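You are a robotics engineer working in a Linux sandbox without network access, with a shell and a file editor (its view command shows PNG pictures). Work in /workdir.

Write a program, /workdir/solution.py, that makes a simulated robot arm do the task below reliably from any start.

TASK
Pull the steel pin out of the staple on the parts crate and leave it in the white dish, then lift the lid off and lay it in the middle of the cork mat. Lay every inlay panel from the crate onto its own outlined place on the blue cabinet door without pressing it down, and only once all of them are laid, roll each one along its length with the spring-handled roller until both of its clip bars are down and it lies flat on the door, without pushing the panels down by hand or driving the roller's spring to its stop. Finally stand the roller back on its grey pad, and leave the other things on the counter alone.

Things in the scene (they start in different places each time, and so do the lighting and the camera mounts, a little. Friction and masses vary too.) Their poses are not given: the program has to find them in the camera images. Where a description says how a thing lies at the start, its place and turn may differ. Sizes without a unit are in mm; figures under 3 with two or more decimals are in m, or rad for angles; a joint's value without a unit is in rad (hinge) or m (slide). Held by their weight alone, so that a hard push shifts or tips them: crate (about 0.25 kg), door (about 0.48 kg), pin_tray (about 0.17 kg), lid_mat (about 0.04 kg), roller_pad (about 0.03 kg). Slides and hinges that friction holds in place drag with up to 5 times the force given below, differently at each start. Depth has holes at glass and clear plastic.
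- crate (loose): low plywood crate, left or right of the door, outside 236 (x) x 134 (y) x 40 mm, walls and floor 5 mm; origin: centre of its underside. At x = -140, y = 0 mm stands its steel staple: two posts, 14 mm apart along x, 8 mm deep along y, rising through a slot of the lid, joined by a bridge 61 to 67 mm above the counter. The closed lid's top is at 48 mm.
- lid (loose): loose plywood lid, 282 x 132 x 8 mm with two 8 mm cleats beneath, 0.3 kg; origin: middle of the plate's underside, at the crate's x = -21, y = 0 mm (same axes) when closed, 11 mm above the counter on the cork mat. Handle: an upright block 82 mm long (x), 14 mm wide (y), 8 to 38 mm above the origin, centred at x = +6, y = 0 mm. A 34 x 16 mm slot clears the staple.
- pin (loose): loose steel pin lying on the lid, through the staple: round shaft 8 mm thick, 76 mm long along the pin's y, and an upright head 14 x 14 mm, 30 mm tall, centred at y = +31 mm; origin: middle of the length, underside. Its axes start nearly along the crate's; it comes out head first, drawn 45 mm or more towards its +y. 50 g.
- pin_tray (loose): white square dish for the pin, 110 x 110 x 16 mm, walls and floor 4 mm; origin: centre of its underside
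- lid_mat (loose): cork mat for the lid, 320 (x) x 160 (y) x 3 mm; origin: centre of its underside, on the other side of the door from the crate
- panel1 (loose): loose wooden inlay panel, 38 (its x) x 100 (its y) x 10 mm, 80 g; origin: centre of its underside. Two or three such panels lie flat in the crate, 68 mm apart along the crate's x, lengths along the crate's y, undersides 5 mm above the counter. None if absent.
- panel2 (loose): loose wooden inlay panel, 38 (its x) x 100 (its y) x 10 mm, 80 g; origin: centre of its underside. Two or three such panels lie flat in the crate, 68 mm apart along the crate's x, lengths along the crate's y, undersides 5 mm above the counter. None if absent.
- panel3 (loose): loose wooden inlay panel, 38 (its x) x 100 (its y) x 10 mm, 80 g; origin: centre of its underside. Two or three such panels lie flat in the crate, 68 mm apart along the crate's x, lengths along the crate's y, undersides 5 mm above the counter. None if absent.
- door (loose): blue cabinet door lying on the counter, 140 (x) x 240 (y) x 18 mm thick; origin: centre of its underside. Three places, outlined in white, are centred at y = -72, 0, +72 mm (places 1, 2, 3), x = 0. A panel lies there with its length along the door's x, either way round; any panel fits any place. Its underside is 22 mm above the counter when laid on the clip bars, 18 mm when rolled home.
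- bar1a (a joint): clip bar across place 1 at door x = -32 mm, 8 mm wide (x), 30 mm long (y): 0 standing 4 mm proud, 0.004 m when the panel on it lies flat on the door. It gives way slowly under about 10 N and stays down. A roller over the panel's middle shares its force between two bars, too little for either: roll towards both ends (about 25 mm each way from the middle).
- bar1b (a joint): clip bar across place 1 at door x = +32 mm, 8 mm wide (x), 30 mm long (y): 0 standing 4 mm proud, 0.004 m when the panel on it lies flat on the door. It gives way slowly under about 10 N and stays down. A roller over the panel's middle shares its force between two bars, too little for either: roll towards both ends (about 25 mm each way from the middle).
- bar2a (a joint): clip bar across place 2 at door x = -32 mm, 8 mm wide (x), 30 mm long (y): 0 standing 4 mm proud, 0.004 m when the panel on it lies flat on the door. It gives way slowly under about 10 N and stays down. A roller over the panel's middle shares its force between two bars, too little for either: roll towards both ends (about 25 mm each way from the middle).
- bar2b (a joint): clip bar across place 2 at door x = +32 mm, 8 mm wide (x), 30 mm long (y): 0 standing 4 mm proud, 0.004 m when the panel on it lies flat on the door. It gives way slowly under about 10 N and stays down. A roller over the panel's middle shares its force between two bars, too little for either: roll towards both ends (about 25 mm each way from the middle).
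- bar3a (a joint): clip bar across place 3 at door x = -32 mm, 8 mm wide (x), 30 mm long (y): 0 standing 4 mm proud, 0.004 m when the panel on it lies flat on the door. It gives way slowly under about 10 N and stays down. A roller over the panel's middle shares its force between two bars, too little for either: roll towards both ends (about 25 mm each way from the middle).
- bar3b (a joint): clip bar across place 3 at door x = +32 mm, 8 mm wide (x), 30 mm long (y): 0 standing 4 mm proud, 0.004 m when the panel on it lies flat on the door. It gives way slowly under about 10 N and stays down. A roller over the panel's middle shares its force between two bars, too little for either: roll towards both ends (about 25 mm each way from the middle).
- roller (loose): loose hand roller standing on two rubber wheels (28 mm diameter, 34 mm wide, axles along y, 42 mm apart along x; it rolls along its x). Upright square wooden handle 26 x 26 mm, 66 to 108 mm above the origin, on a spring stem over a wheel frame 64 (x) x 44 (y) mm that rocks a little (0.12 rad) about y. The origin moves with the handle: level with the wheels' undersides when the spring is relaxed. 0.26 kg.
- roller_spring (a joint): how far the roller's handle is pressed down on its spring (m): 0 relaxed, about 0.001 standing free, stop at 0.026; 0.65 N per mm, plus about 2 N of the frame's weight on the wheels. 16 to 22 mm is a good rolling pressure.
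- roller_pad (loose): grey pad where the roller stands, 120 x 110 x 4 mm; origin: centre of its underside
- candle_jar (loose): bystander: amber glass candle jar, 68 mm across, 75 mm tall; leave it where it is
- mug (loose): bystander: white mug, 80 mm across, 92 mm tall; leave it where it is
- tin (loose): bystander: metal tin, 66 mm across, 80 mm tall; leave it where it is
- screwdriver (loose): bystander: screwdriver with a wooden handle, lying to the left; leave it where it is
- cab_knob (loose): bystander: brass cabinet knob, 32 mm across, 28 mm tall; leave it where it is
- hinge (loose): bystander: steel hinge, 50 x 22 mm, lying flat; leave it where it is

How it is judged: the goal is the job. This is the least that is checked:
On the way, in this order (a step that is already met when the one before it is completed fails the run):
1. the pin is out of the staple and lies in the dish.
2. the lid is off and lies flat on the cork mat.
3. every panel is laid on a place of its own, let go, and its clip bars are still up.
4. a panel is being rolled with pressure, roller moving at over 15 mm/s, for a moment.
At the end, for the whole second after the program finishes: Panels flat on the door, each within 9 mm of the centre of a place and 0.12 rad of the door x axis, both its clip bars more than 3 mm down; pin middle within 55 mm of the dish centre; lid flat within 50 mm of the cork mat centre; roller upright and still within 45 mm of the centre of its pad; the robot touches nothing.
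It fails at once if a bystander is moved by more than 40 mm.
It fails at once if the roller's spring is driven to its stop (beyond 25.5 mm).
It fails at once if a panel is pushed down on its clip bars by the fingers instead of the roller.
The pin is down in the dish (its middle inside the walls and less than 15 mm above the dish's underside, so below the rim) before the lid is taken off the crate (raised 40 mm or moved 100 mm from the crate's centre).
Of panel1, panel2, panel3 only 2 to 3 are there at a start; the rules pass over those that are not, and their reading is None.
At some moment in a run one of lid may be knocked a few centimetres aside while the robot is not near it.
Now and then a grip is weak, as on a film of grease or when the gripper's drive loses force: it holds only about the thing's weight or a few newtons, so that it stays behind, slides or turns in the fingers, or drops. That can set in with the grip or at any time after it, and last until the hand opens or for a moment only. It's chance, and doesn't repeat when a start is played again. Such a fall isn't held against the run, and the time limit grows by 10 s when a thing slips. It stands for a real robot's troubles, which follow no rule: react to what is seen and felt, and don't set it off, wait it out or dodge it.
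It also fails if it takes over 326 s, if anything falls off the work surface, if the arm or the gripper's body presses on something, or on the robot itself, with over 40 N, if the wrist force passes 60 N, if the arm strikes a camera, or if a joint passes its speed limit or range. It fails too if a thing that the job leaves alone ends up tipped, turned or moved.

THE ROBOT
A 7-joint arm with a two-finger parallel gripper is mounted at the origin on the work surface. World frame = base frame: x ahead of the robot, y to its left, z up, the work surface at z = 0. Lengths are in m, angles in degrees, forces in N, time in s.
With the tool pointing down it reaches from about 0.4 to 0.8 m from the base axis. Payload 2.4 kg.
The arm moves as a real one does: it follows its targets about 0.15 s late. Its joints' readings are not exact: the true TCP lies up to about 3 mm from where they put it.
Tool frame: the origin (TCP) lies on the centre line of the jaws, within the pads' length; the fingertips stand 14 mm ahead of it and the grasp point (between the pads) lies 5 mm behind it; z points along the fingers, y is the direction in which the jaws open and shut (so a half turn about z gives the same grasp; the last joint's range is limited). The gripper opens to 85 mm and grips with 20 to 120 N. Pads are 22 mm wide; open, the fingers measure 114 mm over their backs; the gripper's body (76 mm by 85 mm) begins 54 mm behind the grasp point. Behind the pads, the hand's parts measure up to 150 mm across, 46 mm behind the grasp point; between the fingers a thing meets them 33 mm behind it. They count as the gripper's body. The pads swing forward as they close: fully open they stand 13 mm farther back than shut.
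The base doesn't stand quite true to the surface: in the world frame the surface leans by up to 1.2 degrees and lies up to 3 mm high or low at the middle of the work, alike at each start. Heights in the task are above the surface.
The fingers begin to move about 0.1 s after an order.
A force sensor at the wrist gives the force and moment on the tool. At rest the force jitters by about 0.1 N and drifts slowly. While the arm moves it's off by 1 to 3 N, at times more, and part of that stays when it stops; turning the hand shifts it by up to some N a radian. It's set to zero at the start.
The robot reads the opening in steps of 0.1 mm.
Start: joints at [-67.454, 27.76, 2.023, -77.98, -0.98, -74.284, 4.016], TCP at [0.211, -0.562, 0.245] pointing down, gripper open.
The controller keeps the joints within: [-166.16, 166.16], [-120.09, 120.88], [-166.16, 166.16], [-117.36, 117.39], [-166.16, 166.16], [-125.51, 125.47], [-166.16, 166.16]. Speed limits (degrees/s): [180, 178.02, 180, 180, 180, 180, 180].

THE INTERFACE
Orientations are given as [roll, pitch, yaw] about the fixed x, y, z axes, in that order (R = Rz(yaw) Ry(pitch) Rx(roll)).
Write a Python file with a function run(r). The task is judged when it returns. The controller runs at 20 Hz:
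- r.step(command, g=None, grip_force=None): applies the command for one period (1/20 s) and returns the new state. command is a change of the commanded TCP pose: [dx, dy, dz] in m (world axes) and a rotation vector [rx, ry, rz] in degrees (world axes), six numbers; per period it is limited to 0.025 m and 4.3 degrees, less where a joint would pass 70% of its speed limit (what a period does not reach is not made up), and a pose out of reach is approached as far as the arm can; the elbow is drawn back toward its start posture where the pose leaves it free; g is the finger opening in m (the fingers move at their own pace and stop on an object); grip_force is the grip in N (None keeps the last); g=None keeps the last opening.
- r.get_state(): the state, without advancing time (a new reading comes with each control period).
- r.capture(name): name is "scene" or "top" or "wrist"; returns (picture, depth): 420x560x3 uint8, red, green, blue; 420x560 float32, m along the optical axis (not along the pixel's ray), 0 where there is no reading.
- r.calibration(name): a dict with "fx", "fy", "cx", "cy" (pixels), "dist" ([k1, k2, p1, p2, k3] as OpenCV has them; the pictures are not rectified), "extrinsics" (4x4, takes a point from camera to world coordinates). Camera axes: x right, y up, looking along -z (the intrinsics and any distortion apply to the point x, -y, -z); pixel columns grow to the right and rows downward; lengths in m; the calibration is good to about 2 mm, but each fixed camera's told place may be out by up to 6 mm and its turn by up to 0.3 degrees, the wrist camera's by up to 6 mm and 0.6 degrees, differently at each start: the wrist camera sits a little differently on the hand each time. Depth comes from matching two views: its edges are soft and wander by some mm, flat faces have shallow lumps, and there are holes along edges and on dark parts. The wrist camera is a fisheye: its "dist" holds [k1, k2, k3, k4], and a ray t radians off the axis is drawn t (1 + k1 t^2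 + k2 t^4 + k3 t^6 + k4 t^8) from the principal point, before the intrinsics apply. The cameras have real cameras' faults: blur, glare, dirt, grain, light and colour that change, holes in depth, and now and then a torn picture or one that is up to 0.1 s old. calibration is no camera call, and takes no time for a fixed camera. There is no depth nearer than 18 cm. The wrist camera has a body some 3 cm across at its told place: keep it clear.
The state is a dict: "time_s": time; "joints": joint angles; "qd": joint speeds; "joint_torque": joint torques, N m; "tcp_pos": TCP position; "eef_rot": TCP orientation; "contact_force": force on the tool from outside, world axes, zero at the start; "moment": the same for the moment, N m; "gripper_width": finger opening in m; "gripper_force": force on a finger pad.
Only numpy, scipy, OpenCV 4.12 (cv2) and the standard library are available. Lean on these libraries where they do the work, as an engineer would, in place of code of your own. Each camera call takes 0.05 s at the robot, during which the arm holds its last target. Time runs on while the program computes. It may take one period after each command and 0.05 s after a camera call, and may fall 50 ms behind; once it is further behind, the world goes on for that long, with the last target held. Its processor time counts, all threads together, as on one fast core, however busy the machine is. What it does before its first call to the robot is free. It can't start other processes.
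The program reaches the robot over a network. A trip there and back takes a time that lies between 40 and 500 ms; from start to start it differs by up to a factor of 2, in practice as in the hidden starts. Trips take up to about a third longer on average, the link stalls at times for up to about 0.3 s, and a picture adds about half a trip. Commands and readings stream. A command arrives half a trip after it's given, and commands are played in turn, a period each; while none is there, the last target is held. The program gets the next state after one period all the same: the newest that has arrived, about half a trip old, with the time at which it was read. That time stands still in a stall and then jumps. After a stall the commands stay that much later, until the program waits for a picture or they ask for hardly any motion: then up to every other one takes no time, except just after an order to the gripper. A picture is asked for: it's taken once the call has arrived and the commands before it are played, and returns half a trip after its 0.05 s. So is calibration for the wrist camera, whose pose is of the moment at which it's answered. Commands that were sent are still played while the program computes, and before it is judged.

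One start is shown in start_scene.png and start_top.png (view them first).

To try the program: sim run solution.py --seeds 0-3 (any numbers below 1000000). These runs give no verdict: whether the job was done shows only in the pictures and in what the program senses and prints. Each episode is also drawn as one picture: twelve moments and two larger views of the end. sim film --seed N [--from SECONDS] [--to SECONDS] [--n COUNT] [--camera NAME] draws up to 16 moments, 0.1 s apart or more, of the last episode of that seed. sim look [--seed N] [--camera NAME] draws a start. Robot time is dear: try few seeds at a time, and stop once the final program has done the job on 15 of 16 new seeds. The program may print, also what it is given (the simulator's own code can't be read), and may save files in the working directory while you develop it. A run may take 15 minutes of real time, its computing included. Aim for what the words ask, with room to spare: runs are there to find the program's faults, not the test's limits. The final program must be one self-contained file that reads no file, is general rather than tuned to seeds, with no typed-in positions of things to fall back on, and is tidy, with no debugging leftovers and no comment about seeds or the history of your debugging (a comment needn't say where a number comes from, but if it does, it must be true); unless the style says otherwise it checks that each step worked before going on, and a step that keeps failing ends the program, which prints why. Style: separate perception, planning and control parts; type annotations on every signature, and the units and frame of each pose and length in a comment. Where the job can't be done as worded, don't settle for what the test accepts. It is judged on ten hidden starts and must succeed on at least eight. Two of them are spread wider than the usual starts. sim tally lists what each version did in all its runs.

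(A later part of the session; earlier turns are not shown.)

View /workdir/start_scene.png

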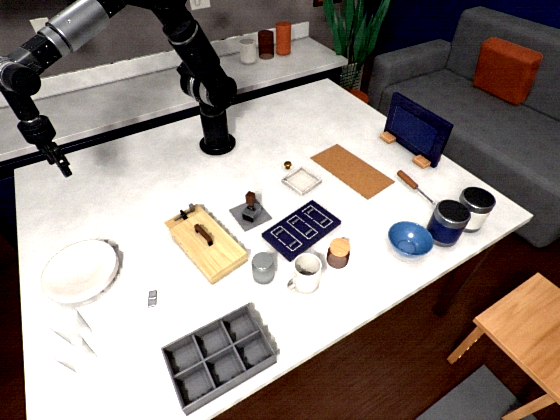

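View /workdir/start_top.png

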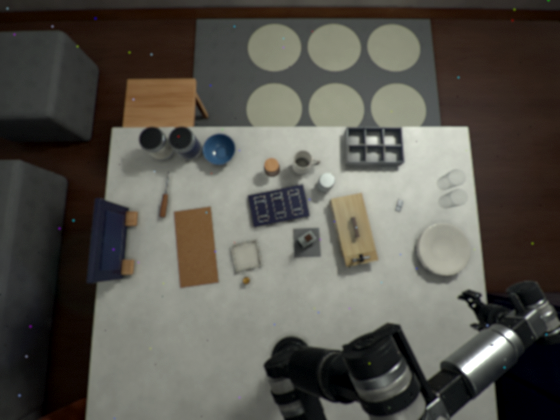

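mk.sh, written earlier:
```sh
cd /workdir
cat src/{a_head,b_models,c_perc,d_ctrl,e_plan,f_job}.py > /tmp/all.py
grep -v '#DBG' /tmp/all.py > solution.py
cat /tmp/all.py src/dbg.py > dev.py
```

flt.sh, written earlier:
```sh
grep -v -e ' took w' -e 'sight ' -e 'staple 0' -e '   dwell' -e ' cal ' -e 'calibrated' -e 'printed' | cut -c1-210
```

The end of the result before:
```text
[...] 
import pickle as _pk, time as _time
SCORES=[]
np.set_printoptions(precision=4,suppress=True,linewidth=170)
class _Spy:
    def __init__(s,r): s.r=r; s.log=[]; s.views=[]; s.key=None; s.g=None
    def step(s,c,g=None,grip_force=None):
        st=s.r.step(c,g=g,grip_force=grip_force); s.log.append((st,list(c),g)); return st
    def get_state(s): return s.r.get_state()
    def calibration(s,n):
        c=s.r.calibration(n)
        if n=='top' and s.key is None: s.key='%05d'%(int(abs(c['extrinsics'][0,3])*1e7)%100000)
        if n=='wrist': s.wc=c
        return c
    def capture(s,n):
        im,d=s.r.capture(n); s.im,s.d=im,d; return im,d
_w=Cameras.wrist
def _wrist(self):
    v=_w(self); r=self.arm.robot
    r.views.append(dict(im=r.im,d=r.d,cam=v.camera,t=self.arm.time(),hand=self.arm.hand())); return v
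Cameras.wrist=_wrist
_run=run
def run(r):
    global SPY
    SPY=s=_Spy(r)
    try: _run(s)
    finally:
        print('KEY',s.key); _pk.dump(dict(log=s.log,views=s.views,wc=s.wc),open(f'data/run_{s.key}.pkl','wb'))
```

```bash
cd /workdir && cat > /tmp/e.py <<'EOF'
import sys; sys.path.insert(0,'/workdir')
from ed import *
span(j,'    def draw_pin(','    def pin_in_dish','''    def draw_pin(self, pin: Pose) -> bool:
        """Draw the held pin along its length and lift it off the lid, if it is in the staple.
        Wherever the lift meets resistance, the pin is drawn further."""
        arm = self.arm
        across, along = relative(pin, self.layout.staple())[:2, 3]     # m, pin frame
        if self.level(pin) < LID_CLOSED or abs(across) > 0.025 or abs(along) > DRAW:
            return True
        start = arm.target @ pose(z=0.002)
        arm.move(start, NEAR)
        for further in (0.0, 0.010, 0.020):
            drawn = pose(*(pin[:3, 1] * (along + DRAW + further))) @ start
            if arm.feel(drawn, limit=10.0, overrun=0.007) is not None or self.slipped():
                break
            if arm.feel(drawn @ pose(z=0.012), limit=3.5, overrun=0.006) is None:
                return True
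            self.say("the pin resists being lifted")
        self.say("the pin did not come out")
        self.release()
        return False

''')
sub(j,'''            strays = [match.pose for match in find_plates(view, PANEL, 0.45) if not self.in_place(match.pose, STILL_LAID)]
''','''            found = find_plates(view, PANEL, 0.45)
            strays = [match.pose for match in found if not self.in_place(match.pose, STILL_LAID)]
''')
EOF
python3 /tmp/e.py && bash mk.sh && awk 'length>120' solution.py; grep -n -i -e dbg -e seed solution.py; md5sum solution.py; python3 -m pyflakes solution.py 2>&1 | head; sim run dev.py --seeds 107 2>&1 | bash flt.sh | head -60
```

```text
2a4a5dcb0029d398822620af07ac7ecf  solution.py
seed 107: ran (174.11 s, 6.34 s of it while the program computed)
  peaks (forces smoothed over 0.04 s; joint_speed as a share of its limit): {'wrist_N': 20.61, 'joint_speed': 0.4}
    [ 15.6 s] touch 0.61 trip 0.099
    [ 22.8 s] lid 0.87 [0.5683 0.2462 0.0375] 0.0398 lean 0.000 yaw 0.098
    [ 22.8 s] staple [0.8319239020347595, 0.0]
    [ 24.4 s] pin 0.71 st 0.86 [-2.5712  6.8918 -0.    ] -0.014
    [ 38.5 s] put touch=[-0.3175  0.0092 -0.193 ] w=0.0130
    [ 41.1 s] the pin lies in the dish
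    [ 43.6 s] lid 0.88 [0.5687 0.246  0.0375] 0.0398 lean 0.000 yaw 0.100
    trim 54.9167 [0.0007 0.0001 0.0019] 0.0022555888784671573 [-28.9995  41.901    0.0564 -82.085   -0.8323 -56.5658 -57.8118]
    [ 58.7 s] put touch=[-0.0804  0.0599  0.5201] w=0.0130
    [ 62.5 s] lid 0.87 [ 0.5261 -0.3396  0.0132] 0.0109 lean 0.000 yaw 0.514
    [ 62.5 s] mat 0.35 moved 0.0008 lid off 0.0019
    [ 62.5 s] the lid is 2 mm from the middle of the mat
    [ 66.1 s] crate 0.58 0.91 [1.7 1.5 4.9] l0.003 | 0.91 [-69.1  -2.3   4.9] l0.009 | 0.87 [68.9  5.5  4.7] l0.004
    [ 76.2 s] put touch=None w=0.0367
    [ 78.8 s] door 0.86 0.91 [  1.  -71.8  21.8] -0.003 l0.004
    [ 81.2 s] crate 0.60 0.91 [-69.1  -2.2   4.9] l0.006 | 0.89 [69.   5.4  4.8] l0.002
    [ 91.4 s] put touch=[0.2487 0.0972 0.1722] w=0.0367
    [ 94.1 s] door 0.79 0.91 [  0.7 -71.6  21.8] 0.001 l0.005 | 0.90 [ 0.  -0.5 21.8] 0.007 l0.003
    [ 96.9 s] crate 0.59 0.88 [68.8  5.1  4.8] l0.002
    [107.3 s] put touch=None w=0.0367
    [110.1 s] door 0.71 0.91 [-0.4 71.6 21.7] 0.007 l0.002 | 0.90 [  0.7 -71.6  21.8] -0.003 l0.009 | 0.90 [-0.1 -0.4 21.8] 0.002 l0.004
    [110.1 s] 3 panels are laid, up to 0.8 mm off centre and 3.7 to 3.8 mm above the door
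    [112.0 s] roller 0.68 [ 0.4664 -0.1991  0.0049] h 0.0027 lean 0.016
    [112.0 s] pad 0.73
    [121.7 s] roll touch True squeeze 3.5 surface 4.0 proud 3.8
    [134.3 s] roll touch True squeeze 3.5 surface 4.3 proud 3.8
    [147.3 s] roll touch True squeeze 3.2 surface 3.8 proud 3.7
    [161.7 s] put touch=[-0.027   0.1381  0.8209] w=0.0249
    [165.6 s] roller 0.66 [ 0.4503 -0.1889  0.0053] h 0.0027 lean 0.005
    [165.6 s] the roller stands 0 mm from the middle of its pad
    [168.0 s] door 0.73 0.91 [-0.5 -1.1 17.9] 0.005 l0.002 | 0.91 [-1.4 70.8 17.8] 0.006 l0.003 | 0.91 [  0.1 -73.2  17.9] -0.006 l0.005
    [168.0 s] gaps [-0.0279 -0.0536 -0.0754 -0.109  -0.119  -0.1084]
    [168.0 s] after rolling the panels are up to 2.0 mm off centre and -0.2 to -0.1 mm above the door
    [168.0 s] every panel lies flat
    [169.8 s] the pin lies in the dish
    [171.9 s] lid 0.87 [ 0.5264 -0.3397  0.0137] 0.0108 lean 0.001 yaw 0.515
    [171.9 s] mat 0.35 moved 0.0003 lid off 0.0018
    [171.9 s] the lid is 2 mm from the middle of the mat
    Done.
    KEY 14250
seed 107 drawn, picture: /workdir/pics/film_61_107.png
1 run
```

```bash
cd /workdir && python3 - <<'EOF'
s=open('dev.py').read()
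s=s.replace("drawn @ pose(z=0.012), limit=3.5,","drawn @ pose(z=0.012), limit=(3.5 if further>0.015 else -5),")
s=s.replace("        self.stow_pin(closed=True)\n","        self.stow_pin(closed=True)\n        return\n")
open('/workdir/t_pin.py','w').write(s)
EOF
sim run t_pin.py --seeds 107 2>&1 | bash flt.sh; rm t_pin.py
sim run solution.py --seeds 116-123 > g1.txt 2>&1; cat g1.txt | grep -v -e 'calibrated' -e printed
```

```text
seed 107: ran (45.65 s, 1.61 s of it while the program computed)
  peaks (forces smoothed over 0.04 s; joint_speed as a share of its limit): {'wrist_N': 17.44, 'joint_speed': 0.37}
    [ 15.6 s] touch 0.76 trip 0.097
    [ 22.9 s] lid 0.88 [0.5689 0.2456 0.038 ] 0.0398 lean 0.000 yaw 0.098
    [ 22.9 s] staple [0.8338048458099365, 0.0]
    [ 24.4 s] pin 0.69 st 0.79 [-3.1926  7.9523  0.    ] -0.018
    [ 31.4 s] the pin resists being lifted
    [ 33.0 s] the pin resists being lifted
    [ 41.5 s] put touch=[-0.2325  0.0879  2.5157] w=0.0129
    [ 44.1 s] the pin lies in the dish
    Done.
    KEY 14250
seed 107 drawn, picture: /workdir/pics/film_62_107.png
1 run
seed 116: ran (178.1 s, 6.67 s of it while the program computed)
  peaks (forces smoothed over 0.04 s; joint_speed as a share of its limit): {'wrist_N': 13.3, 'joint_speed': 0.38}
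    [ 45.5 s] the pin lies in the dish
    [ 67.4 s] the lid is 2 mm from the middle of the mat
    [105.0 s] 2 panels are laid, up to 1.0 mm off centre and 3.9 to 4.0 mm above the door
    [150.2 s] the roller stands 1 mm from the middle of its pad
    [152.6 s] after rolling the panels are up to 1.5 mm off centre and 0.0 to 0.1 mm above the door
    [152.6 s] every panel lies flat
    [154.2 s] the pin lies in the dish
    [156.8 s] the lid is 71 mm from the middle of the mat
    [176.3 s] the lid is 1 mm from the middle of the mat
    Done.
seed 117: ran (159.23 s, 5.88 s of it while the program computed)
  peaks (forces smoothed over 0.04 s; joint_speed as a share of its limit): {'wrist_N': 18.34, 'joint_speed': 0.42}
    [ 43.8 s] the pin lies in the dish
    [ 68.0 s] the lid is 1 mm from the middle of the mat
    [105.0 s] 2 panels are laid, up to 0.9 mm off centre and 3.9 to 3.9 mm above the door
    [150.5 s] the roller stands 1 mm from the middle of its pad
    [152.9 s] after rolling the panels are up to 0.7 mm off centre and -0.1 to -0.1 mm above the door
    [152.9 s] every panel lies flat
    [155.1 s] the pin lies in the dish
    [157.4 s] the lid is 1 mm from the middle of the mat
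    Done.
seed 118: ran (220.1 s, 7.66 s of it while the program computed)
  peaks (forces smoothed over 0.04 s; joint_speed as a share of its limit): {'wrist_N': 13.58, 'joint_speed': 0.4}
    [ 44.1 s] the pin lies in the dish
    [ 65.2 s] the lid is 2 mm from the middle of the mat
    [ 91.8 s] the load has slipped out of the fingers
    [103.3 s] the load has slipped out of the fingers
    [142.0 s] 3 panels are laid, up to 2.8 mm off centre and 3.8 to 3.8 mm above the door
    [195.6 s] the roller stands 2 mm from the middle of its pad
    [197.9 s] after rolling the panels are up to 2.5 mm off centre and -0.2 to -0.0 mm above the door
    [197.9 s] every panel lies flat
    [199.8 s] the pin lies in the dish
    [202.0 s] the lid is 58 mm from the middle of the mat
    [218.4 s] the lid is 0 mm from the middle of the mat
    Done.
seed 119: ran (184.95 s, 6.66 s of it while the program computed)
  peaks (forces smoothed over 0.04 s; joint_speed as a share of its limit): {'wrist_N': 17.82, 'joint_speed': 0.4}
    [ 45.3 s] the pin lies in the dish
    [ 67.9 s] the lid is 3 mm from the middle of the mat
    [118.7 s] 3 panels are laid, up to 2.3 mm off centre and 3.8 to 4.1 mm above the door
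    [176.2 s] the roller stands 1 mm from the middle of its pad
    [178.5 s] after rolling the panels are up to 1.8 mm off centre and -0.1 to 0.1 mm above the door
    [178.5 s] every panel lies flat
    [180.4 s] the pin lies in the dish
    [182.9 s] the lid is 3 mm from the middle of the mat
    Done.
seed 120: ran (154.78 s, 6.74 s of it while the program computed)
  peaks (forces smoothed over 0.04 s; joint_speed as a share of its limit): {'wrist_N': 13.86, 'joint_speed': 0.38}
    [ 44.8 s] the pin lies in the dish
    [ 66.8 s] the lid is 1 mm from the middle of the mat
    [103.0 s] 2 panels are laid, up to 0.9 mm off centre and 4.1 to 4.1 mm above the door
    [146.5 s] the roller stands 2 mm from the middle of its pad
    [148.7 s] after rolling the panels are up to 1.1 mm off centre and 0.1 to 0.2 mm above the door
    [148.7 s] every panel lies flat
    [150.5 s] the pin lies in the dish
    [152.9 s] the lid is 1 mm from the middle of the mat
    Done.
seed 121: ran (156.23 s, 5.86 s of it while the program computed)
  peaks (forces smoothed over 0.04 s; joint_speed as a share of its limit): {'wrist_N': 20.88, 'joint_speed': 0.4}
    [ 42.9 s] the pin lies in the dish
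    [ 64.8 s] the lid is 1 mm from the middle of the mat
    [103.5 s] 2 panels are laid, up to 1.0 mm off centre and 4.0 to 4.0 mm above the door
    [147.5 s] the roller stands 1 mm from the middle of its pad
    [149.9 s] after rolling the panels are up to 1.0 mm off centre and 0.0 to 0.1 mm above the door
    [149.9 s] every panel lies flat
    [151.6 s] the pin lies in the dish
    [154.4 s] the lid is 1 mm from the middle of the mat
    Done.
seed 122: ran (207.28 s, 8.1 s of it while the program computed)
  peaks (forces smoothed over 0.04 s; joint_speed as a share of its limit): {'wrist_N': 13.71, 'joint_speed': 0.4}
    [ 42.7 s] the pin lies in the dish
    [ 65.4 s] the lid is 2 mm from the middle of the mat
    [ 90.5 s] the load has slipped out of the fingers
    [125.2 s] 3 panels are laid, up to 2.3 mm off centre and 3.9 to 4.1 mm above the door
    [181.7 s] the roller stands 1 mm from the middle of its pad
    [184.1 s] after rolling the panels are up to 2.4 mm off centre and -0.1 to 0.1 mm above the door
    [184.1 s] every panel lies flat
    [185.9 s] the pin lies in the dish
    [188.9 s] the lid is 45 mm from the middle of the mat
    [205.5 s] the lid is 0 mm from the middle of the mat
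    Done.
seed 123: ran (195.87 s, 7.34 s of it while the program computed)
  peaks (forces smoothed over 0.04 s; joint_speed as a share of its limit): {'wrist_N': 20.3, 'joint_speed': 0.41}
    [ 42.5 s] the pin lies in the dish
    [ 65.6 s] the lid is 85 mm from the middle of the mat
    [ 82.1 s] the lid is 1 mm from the middle of the mat
    [132.0 s] 3 panels are laid, up to 1.0 mm off centre and 3.9 to 4.1 mm above the door
    [187.6 s] the roller stands 2 mm from the middle of its pad
    [190.0 s] after rolling the panels are up to 1.5 mm off centre and -0.0 to 0.1 mm above the door
    [190.0 s] every panel lies flat
    [191.8 s] the pin lies in the dish
    [194.2 s] the lid is 1 mm from the middle of the mat
    Done.
seed 116 drawn, picture: /workdir/pics/film_70_116.png
seed 117 drawn, picture: /workdir/pics/film_70_117.png
seed 118 drawn, picture: /workdir/pics/film_70_118.png
seed 119 drawn, picture: /workdir/pics/film_70_119.png
seed 120 drawn, picture: /workdir/pics/film_70_120.png
seed 121 drawn, picture: /workdir/pics/film_70_121.png
seed 122 drawn, picture: /workdir/pics/film_70_122.png
seed 123 drawn, picture: /workdir/pics/film_70_123.png
8 run
```

```bash
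cd /workdir && python3 mont.py 116 117 118 119 120 121 122 123 && cp a.png a1.png && cp b.png b1.png; sim run solution.py --seeds 124-131 > g2.txt 2>&1; cat g2.txt | grep -v -e 'calibrated' -e printed; python3 mont.py 124 125 126 127 128 129 130 131; sim tally solution.py | tail -30
```

View /workdir/a1.png

View /workdir/b1.png

```text
seed 124: ran (201.73 s, 7.43 s of it while the program computed)
  peaks (forces smoothed over 0.04 s; joint_speed as a share of its limit): {'wrist_N': 23.47, 'joint_speed': 0.4}
    [ 42.8 s] the pin lies in the dish
    [ 64.5 s] the lid is 36 mm from the middle of the mat
    [ 68.9 s] the fingers met something on the way down
    [ 72.2 s] the lid is 52 mm from the middle of the mat
    [ 88.2 s] the lid is 1 mm from the middle of the mat
    [138.0 s] 3 panels are laid, up to 2.1 mm off centre and 3.9 to 4.0 mm above the door
    [192.9 s] the roller stands 2 mm from the middle of its pad
    [195.5 s] after rolling the panels are up to 1.7 mm off centre and -0.1 to 0.1 mm above the door
    [195.5 s] every panel lies flat
    [197.5 s] the pin lies in the dish
    [199.9 s] the lid is 1 mm from the middle of the mat
    Done.
seed 125: ran (177.73 s, 6.31 s of it while the program computed)
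  peaks (forces smoothed over 0.04 s; joint_speed as a share of its limit): {'wrist_N': 13.78, 'joint_speed': 0.4}
    [ 42.0 s] the pin lies in the dish
    [ 62.8 s] the lid is 2 mm from the middle of the mat
    [111.8 s] 3 panels are laid, up to 1.6 mm off centre and 3.8 to 3.8 mm above the door
    [169.1 s] the roller stands 2 mm from the middle of its pad
    [171.6 s] after rolling the panels are up to 1.7 mm off centre and -0.1 to -0.1 mm above the door
    [171.6 s] every panel lies flat
    [173.3 s] the pin lies in the dish
    [175.9 s] the lid is 2 mm from the middle of the mat
    Done.
seed 126: ran (154.77 s, 5.8 s of it while the program computed)
  peaks (forces smoothed over 0.04 s; joint_speed as a share of its limit): {'wrist_N': 19.31, 'joint_speed': 0.38}
    [ 43.9 s] the pin lies in the dish
    [ 66.0 s] the lid is 1 mm from the middle of the mat
    [103.2 s] 2 panels are laid, up to 0.8 mm off centre and 3.9 to 3.9 mm above the door
    [146.5 s] the roller stands 1 mm from the middle of its pad
    [148.8 s] after rolling the panels are up to 1.7 mm off centre and -0.0 to 0.0 mm above the door
    [148.8 s] every panel lies flat
    [150.8 s] the pin lies in the dish
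    [153.0 s] the lid is 1 mm from the middle of the mat
    Done.
seed 127: ran (195.33 s, 6.87 s of it while the program computed)
  peaks (forces smoothed over 0.04 s; joint_speed as a share of its limit): {'wrist_N': 14.59, 'joint_speed': 0.4}
    [ 43.0 s] the pin lies in the dish
    [ 66.0 s] the lid is 2 mm from the middle of the mat
    [115.1 s] 3 panels are laid, up to 1.5 mm off centre and 3.8 to 4.0 mm above the door
    [169.6 s] the roller stands 1 mm from the middle of its pad
    [171.7 s] after rolling the panels are up to 1.6 mm off centre and -0.1 to 0.1 mm above the door
    [171.7 s] every panel lies flat
    [174.0 s] the pin lies in the dish
    [176.6 s] the lid is 43 mm from the middle of the mat
    [193.7 s] the lid is 1 mm from the middle of the mat
    Done.
seed 128: ran (167.63 s, 5.87 s of it while the program computed)
  peaks (forces smoothed over 0.04 s; joint_speed as a share of its limit): {'wrist_N': 24.03, 'joint_speed': 0.41}
    [ 42.3 s] the pin lies in the dish
    [ 52.2 s] the load has slipped out of the fingers
    [ 76.1 s] the lid is 3 mm from the middle of the mat
    [115.7 s] 2 panels are laid, up to 3.5 mm off centre and 4.0 to 4.1 mm above the door
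    [158.8 s] the roller stands 2 mm from the middle of its pad
    [161.0 s] after rolling the panels are up to 3.4 mm off centre and -0.0 to 0.1 mm above the door
    [161.0 s] every panel lies flat
    [162.8 s] the pin lies in the dish
    [165.7 s] the lid is 3 mm from the middle of the mat
    Done.
seed 129: ran (158.67 s, 6.25 s of it while the program computed)
  peaks (forces smoothed over 0.04 s; joint_speed as a share of its limit): {'wrist_N': 24.32, 'joint_speed': 0.41}
    [ 41.7 s] the pin lies in the dish
    [ 63.6 s] the lid is 1 mm from the middle of the mat
    [ 71.7 s] the load has slipped out of the fingers
    [108.2 s] 2 panels are laid, up to 1.9 mm off centre and 4.0 to 4.0 mm above the door
    [150.5 s] the roller stands 1 mm from the middle of its pad
    [152.8 s] after rolling the panels are up to 1.8 mm off centre and 0.0 to 0.1 mm above the door
    [152.8 s] every panel lies flat
    [154.6 s] the pin lies in the dish
    [156.9 s] the lid is 1 mm from the middle of the mat
    Done.
seed 130: ran (159.19 s, 6.11 s of it while the program computed)
  peaks (forces smoothed over 0.04 s; joint_speed as a share of its limit): {'wrist_N': 23.72, 'joint_speed': 0.41}
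    [ 42.3 s] the pin lies in the dish
    [ 64.9 s] the lid is 2 mm from the middle of the mat
    [105.1 s] 2 panels are laid, up to 0.7 mm off centre and 4.0 to 4.1 mm above the door
    [149.4 s] the roller stands 0 mm from the middle of its pad
    [152.2 s] after rolling the panels are up to 1.5 mm off centre and 0.0 to 0.2 mm above the door
    [152.2 s] every panel lies flat
    [154.0 s] the pin lies in the dish
    [157.3 s] the lid is 2 mm from the middle of the mat
    Done.
seed 131: ran (177.89 s, 6.41 s of it while the program computed)
  peaks (forces smoothed over 0.04 s; joint_speed as a share of its limit): {'wrist_N': 26.35, 'joint_speed': 0.4}
    [ 43.1 s] the pin lies in the dish
    [ 65.0 s] the lid is 1 mm from the middle of the mat
    [114.8 s] 3 panels are laid, up to 1.4 mm off centre and 3.8 to 3.9 mm above the door
    [169.0 s] the roller stands 1 mm from the middle of its pad
    [171.3 s] after rolling the panels are up to 2.3 mm off centre and -0.1 to -0.0 mm above the door
    [171.3 s] every panel lies flat
    [173.4 s] the pin lies in the dish
    [176.2 s] the lid is 1 mm from the middle of the mat
    Done.
seed 124 drawn, picture: /workdir/pics/film_78_124.png
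seed 125 drawn, picture: /workdir/pics/film_78_125.png
seed 126 drawn, picture: /workdir/pics/film_78_126.png
seed 127 drawn, picture: /workdir/pics/film_78_127.png
seed 128 drawn, picture: /workdir/pics/film_78_128.png
seed 129 drawn, picture: /workdir/pics/film_78_129.png
seed 130 drawn, picture: /workdir/pics/film_78_130.png
seed 131 drawn, picture: /workdir/pics/film_78_131.png
8 run
versions 1-1: 1 runs
version 2, grab.py: 24 runs, on seeds 0-23; peak wrist force 0 N, highest fall 0 mm, largest shift of a thing to be left alone 0 mm
version 3, dev.py: 1 runs, on seeds 1; peak wrist force 8 N, highest fall 0 mm, largest shift of a thing to be left alone 0 mm
version 4, dev.py: 1 runs, on seeds 0; peak wrist force 32 N, highest fall 0 mm, largest shift of a thing to be left alone 0 mm
version 5, dev.py: 4 runs, on seeds 1-4; peak wrist force 18 N, highest fall 0 mm, largest shift of a thing to be left alone 9 mm
version 6, dev.py: 1 runs, on seeds 0; peak wrist force 1 N, highest fall 0 mm, largest shift of a thing to be left alone 0 mm
version 7, injA.py: 4 runs, on seeds 5-8; peak wrist force 18 N, highest fall 98 mm, largest shift of a thing to be left alone 7 mm
version 8, inj.py: 4 runs, on seeds 9-12; peak wrist force 23 N, highest fall 110 mm, largest shift of a thing to be left alone 11 mm
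version 9, inj.py: 4 runs, on seeds 13-16; peak wrist force 41 N, highest fall 97 mm, largest shift of a thing to be left alone 17 mm
version 10, solution.py: 16 runs, on seeds 100-115; peak wrist force 28 N, highest fall 11 mm, largest shift of a thing to be left alone 24 mm
version 11, dev.py: 1 runs, on seeds 107; peak wrist force 21 N, highest fall 0 mm, largest shift of a thing to be left alone 9 mm
version 12, t_pin.py: 1 runs, on seeds 107; peak wrist force 17 N, highest fall 0 mm, largest shift of a thing to be left alone 8 mm
version 13, solution.py as it stands: 16 runs, on seeds 116-131; peak wrist force 26 N, highest fall 0 mm, largest shift of a thing to be left alone 48 mm
```

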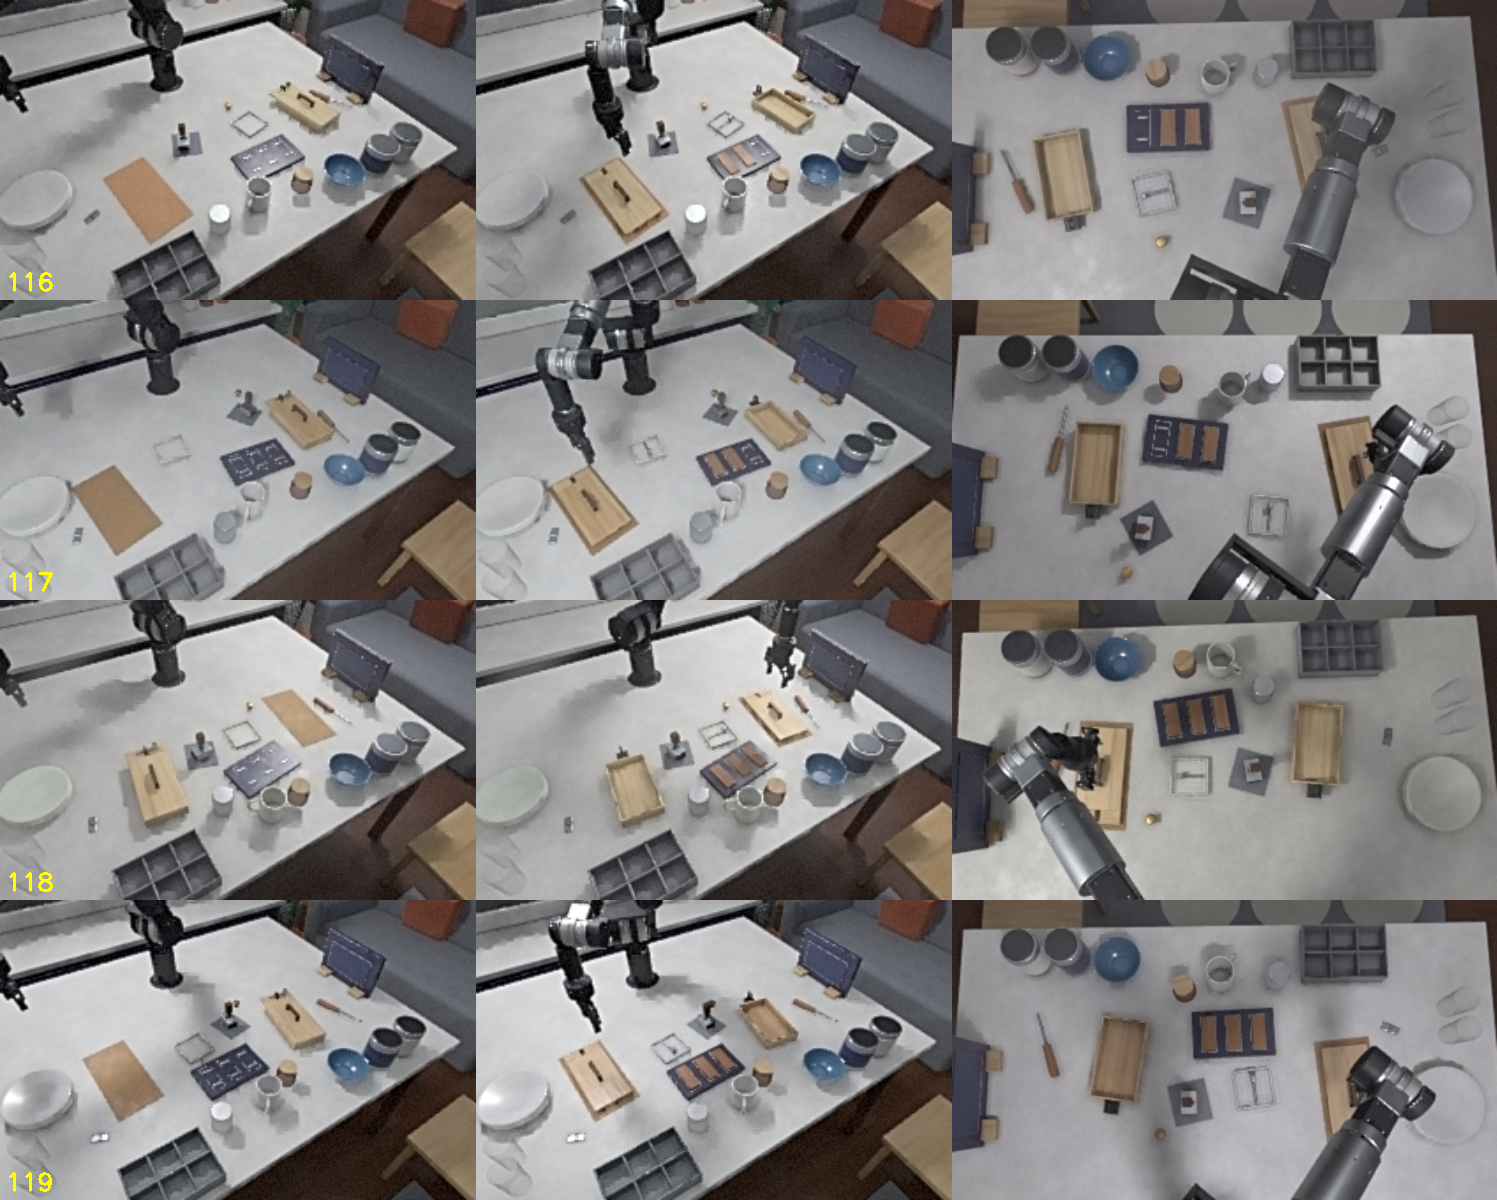

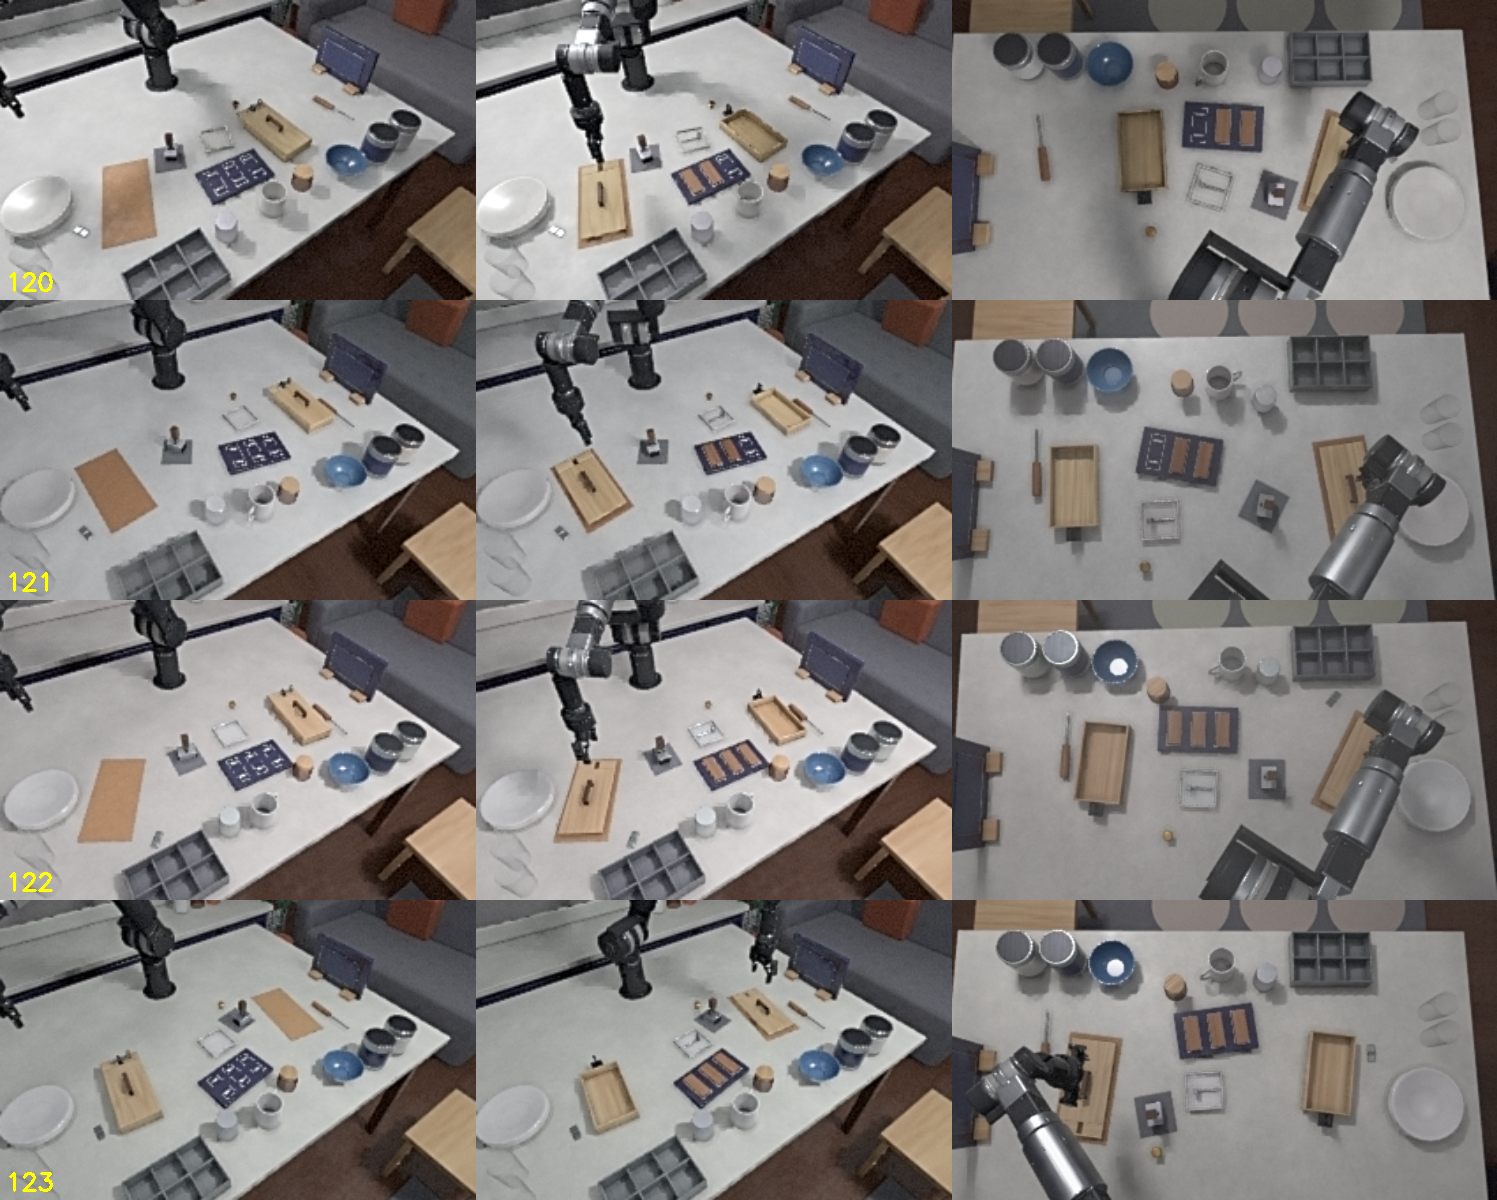

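View /workdir/a.png

View /workdir/b.png

```bash
cd /workdir && sim film --seed 124 --from 58 --to 73 --n 16 --camera scene; sim tally --help 2>&1 | head -20
```

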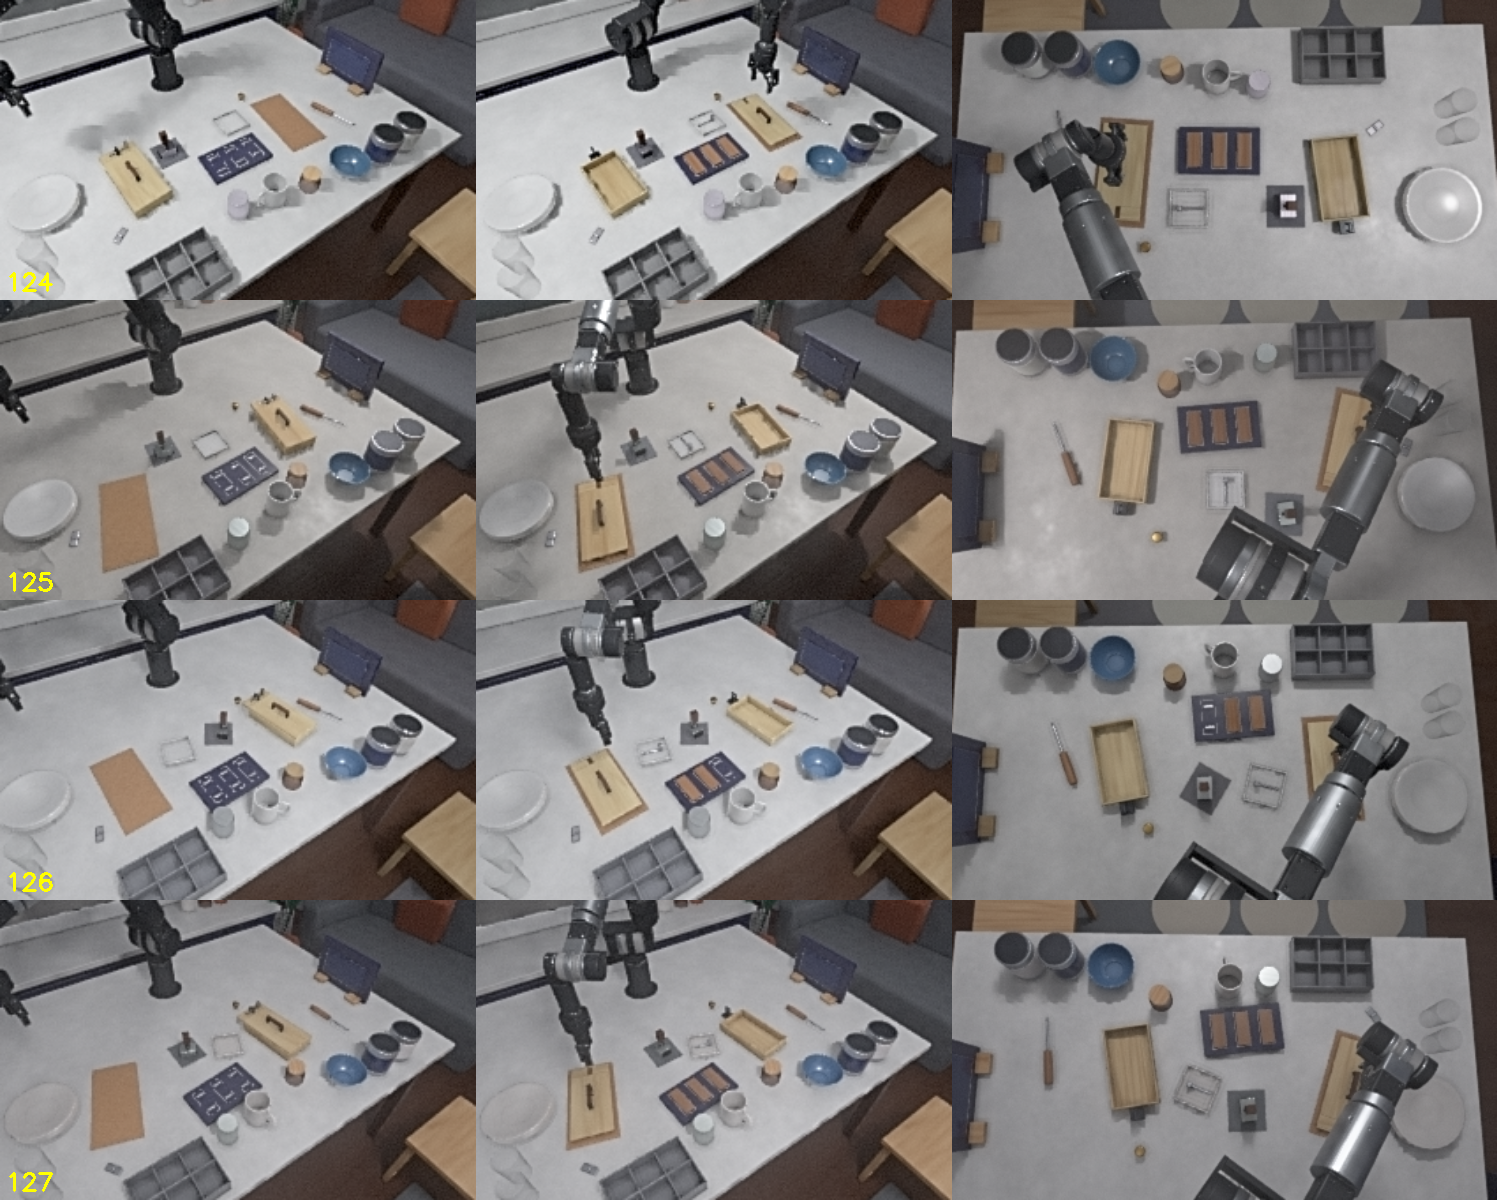

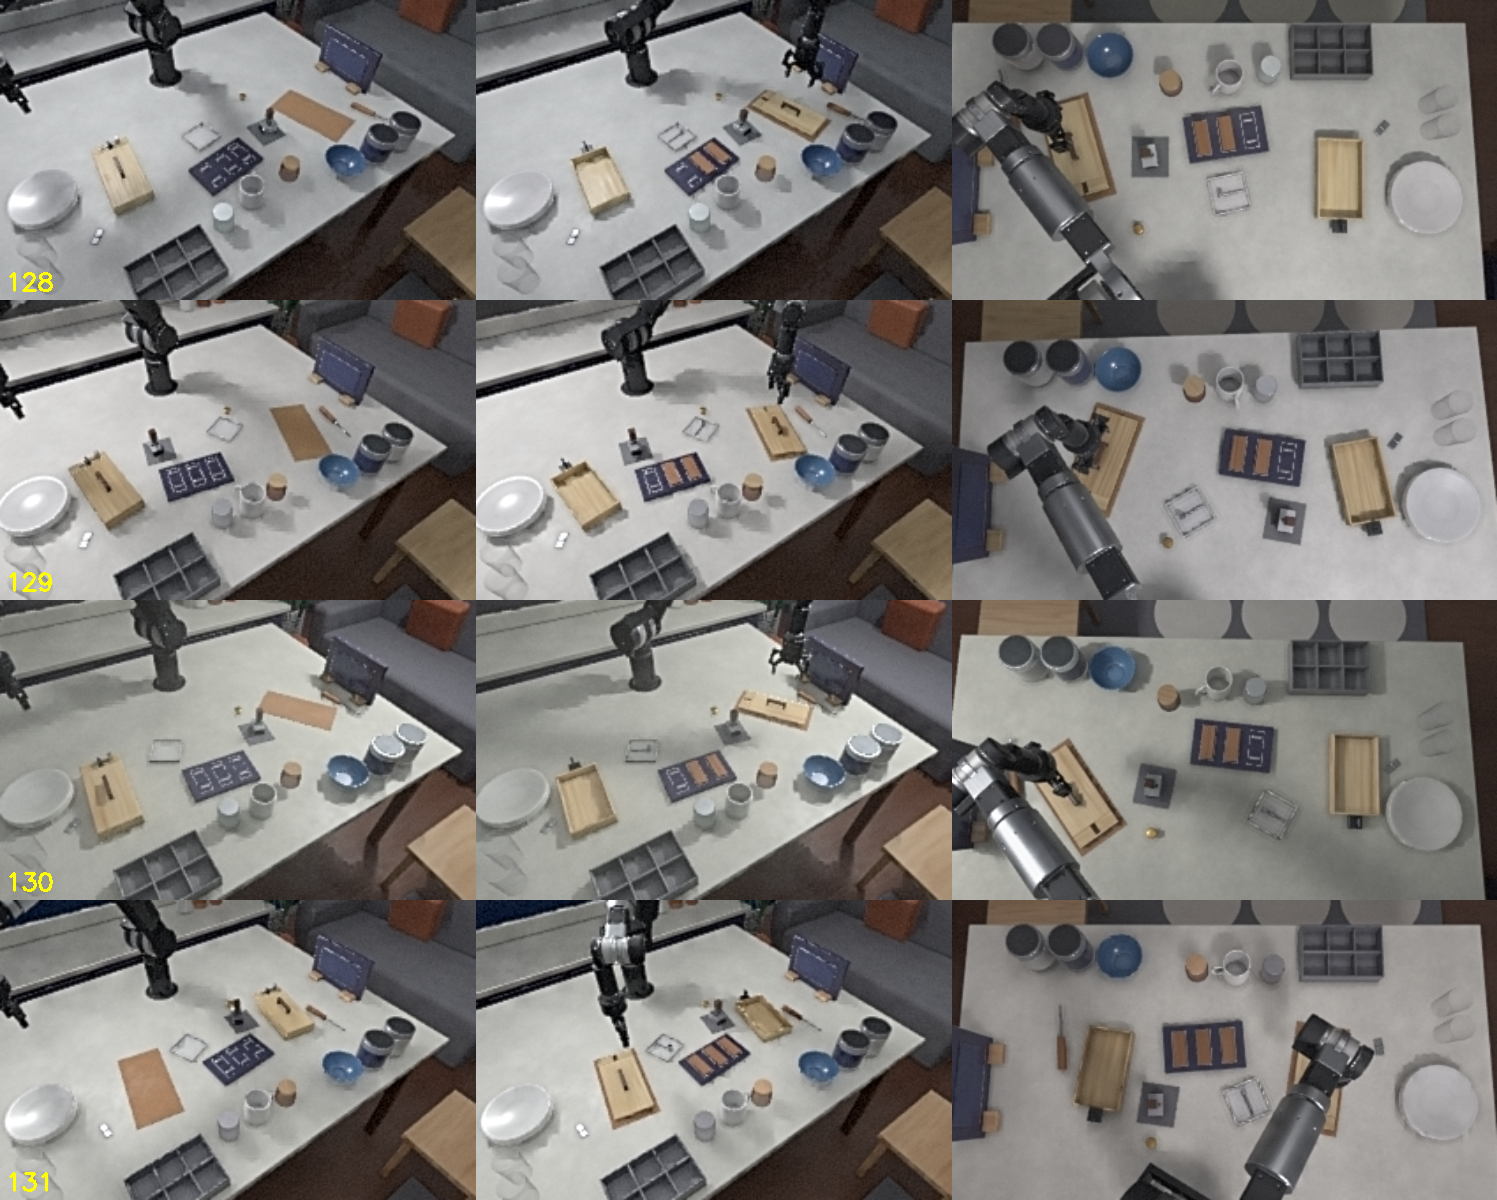

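```text
picture: /workdir/pics/part_25_124.png
usage: sim tally [-h] [program]

positional arguments:
  program

options:
  -h, --help  show this help message and exit
```

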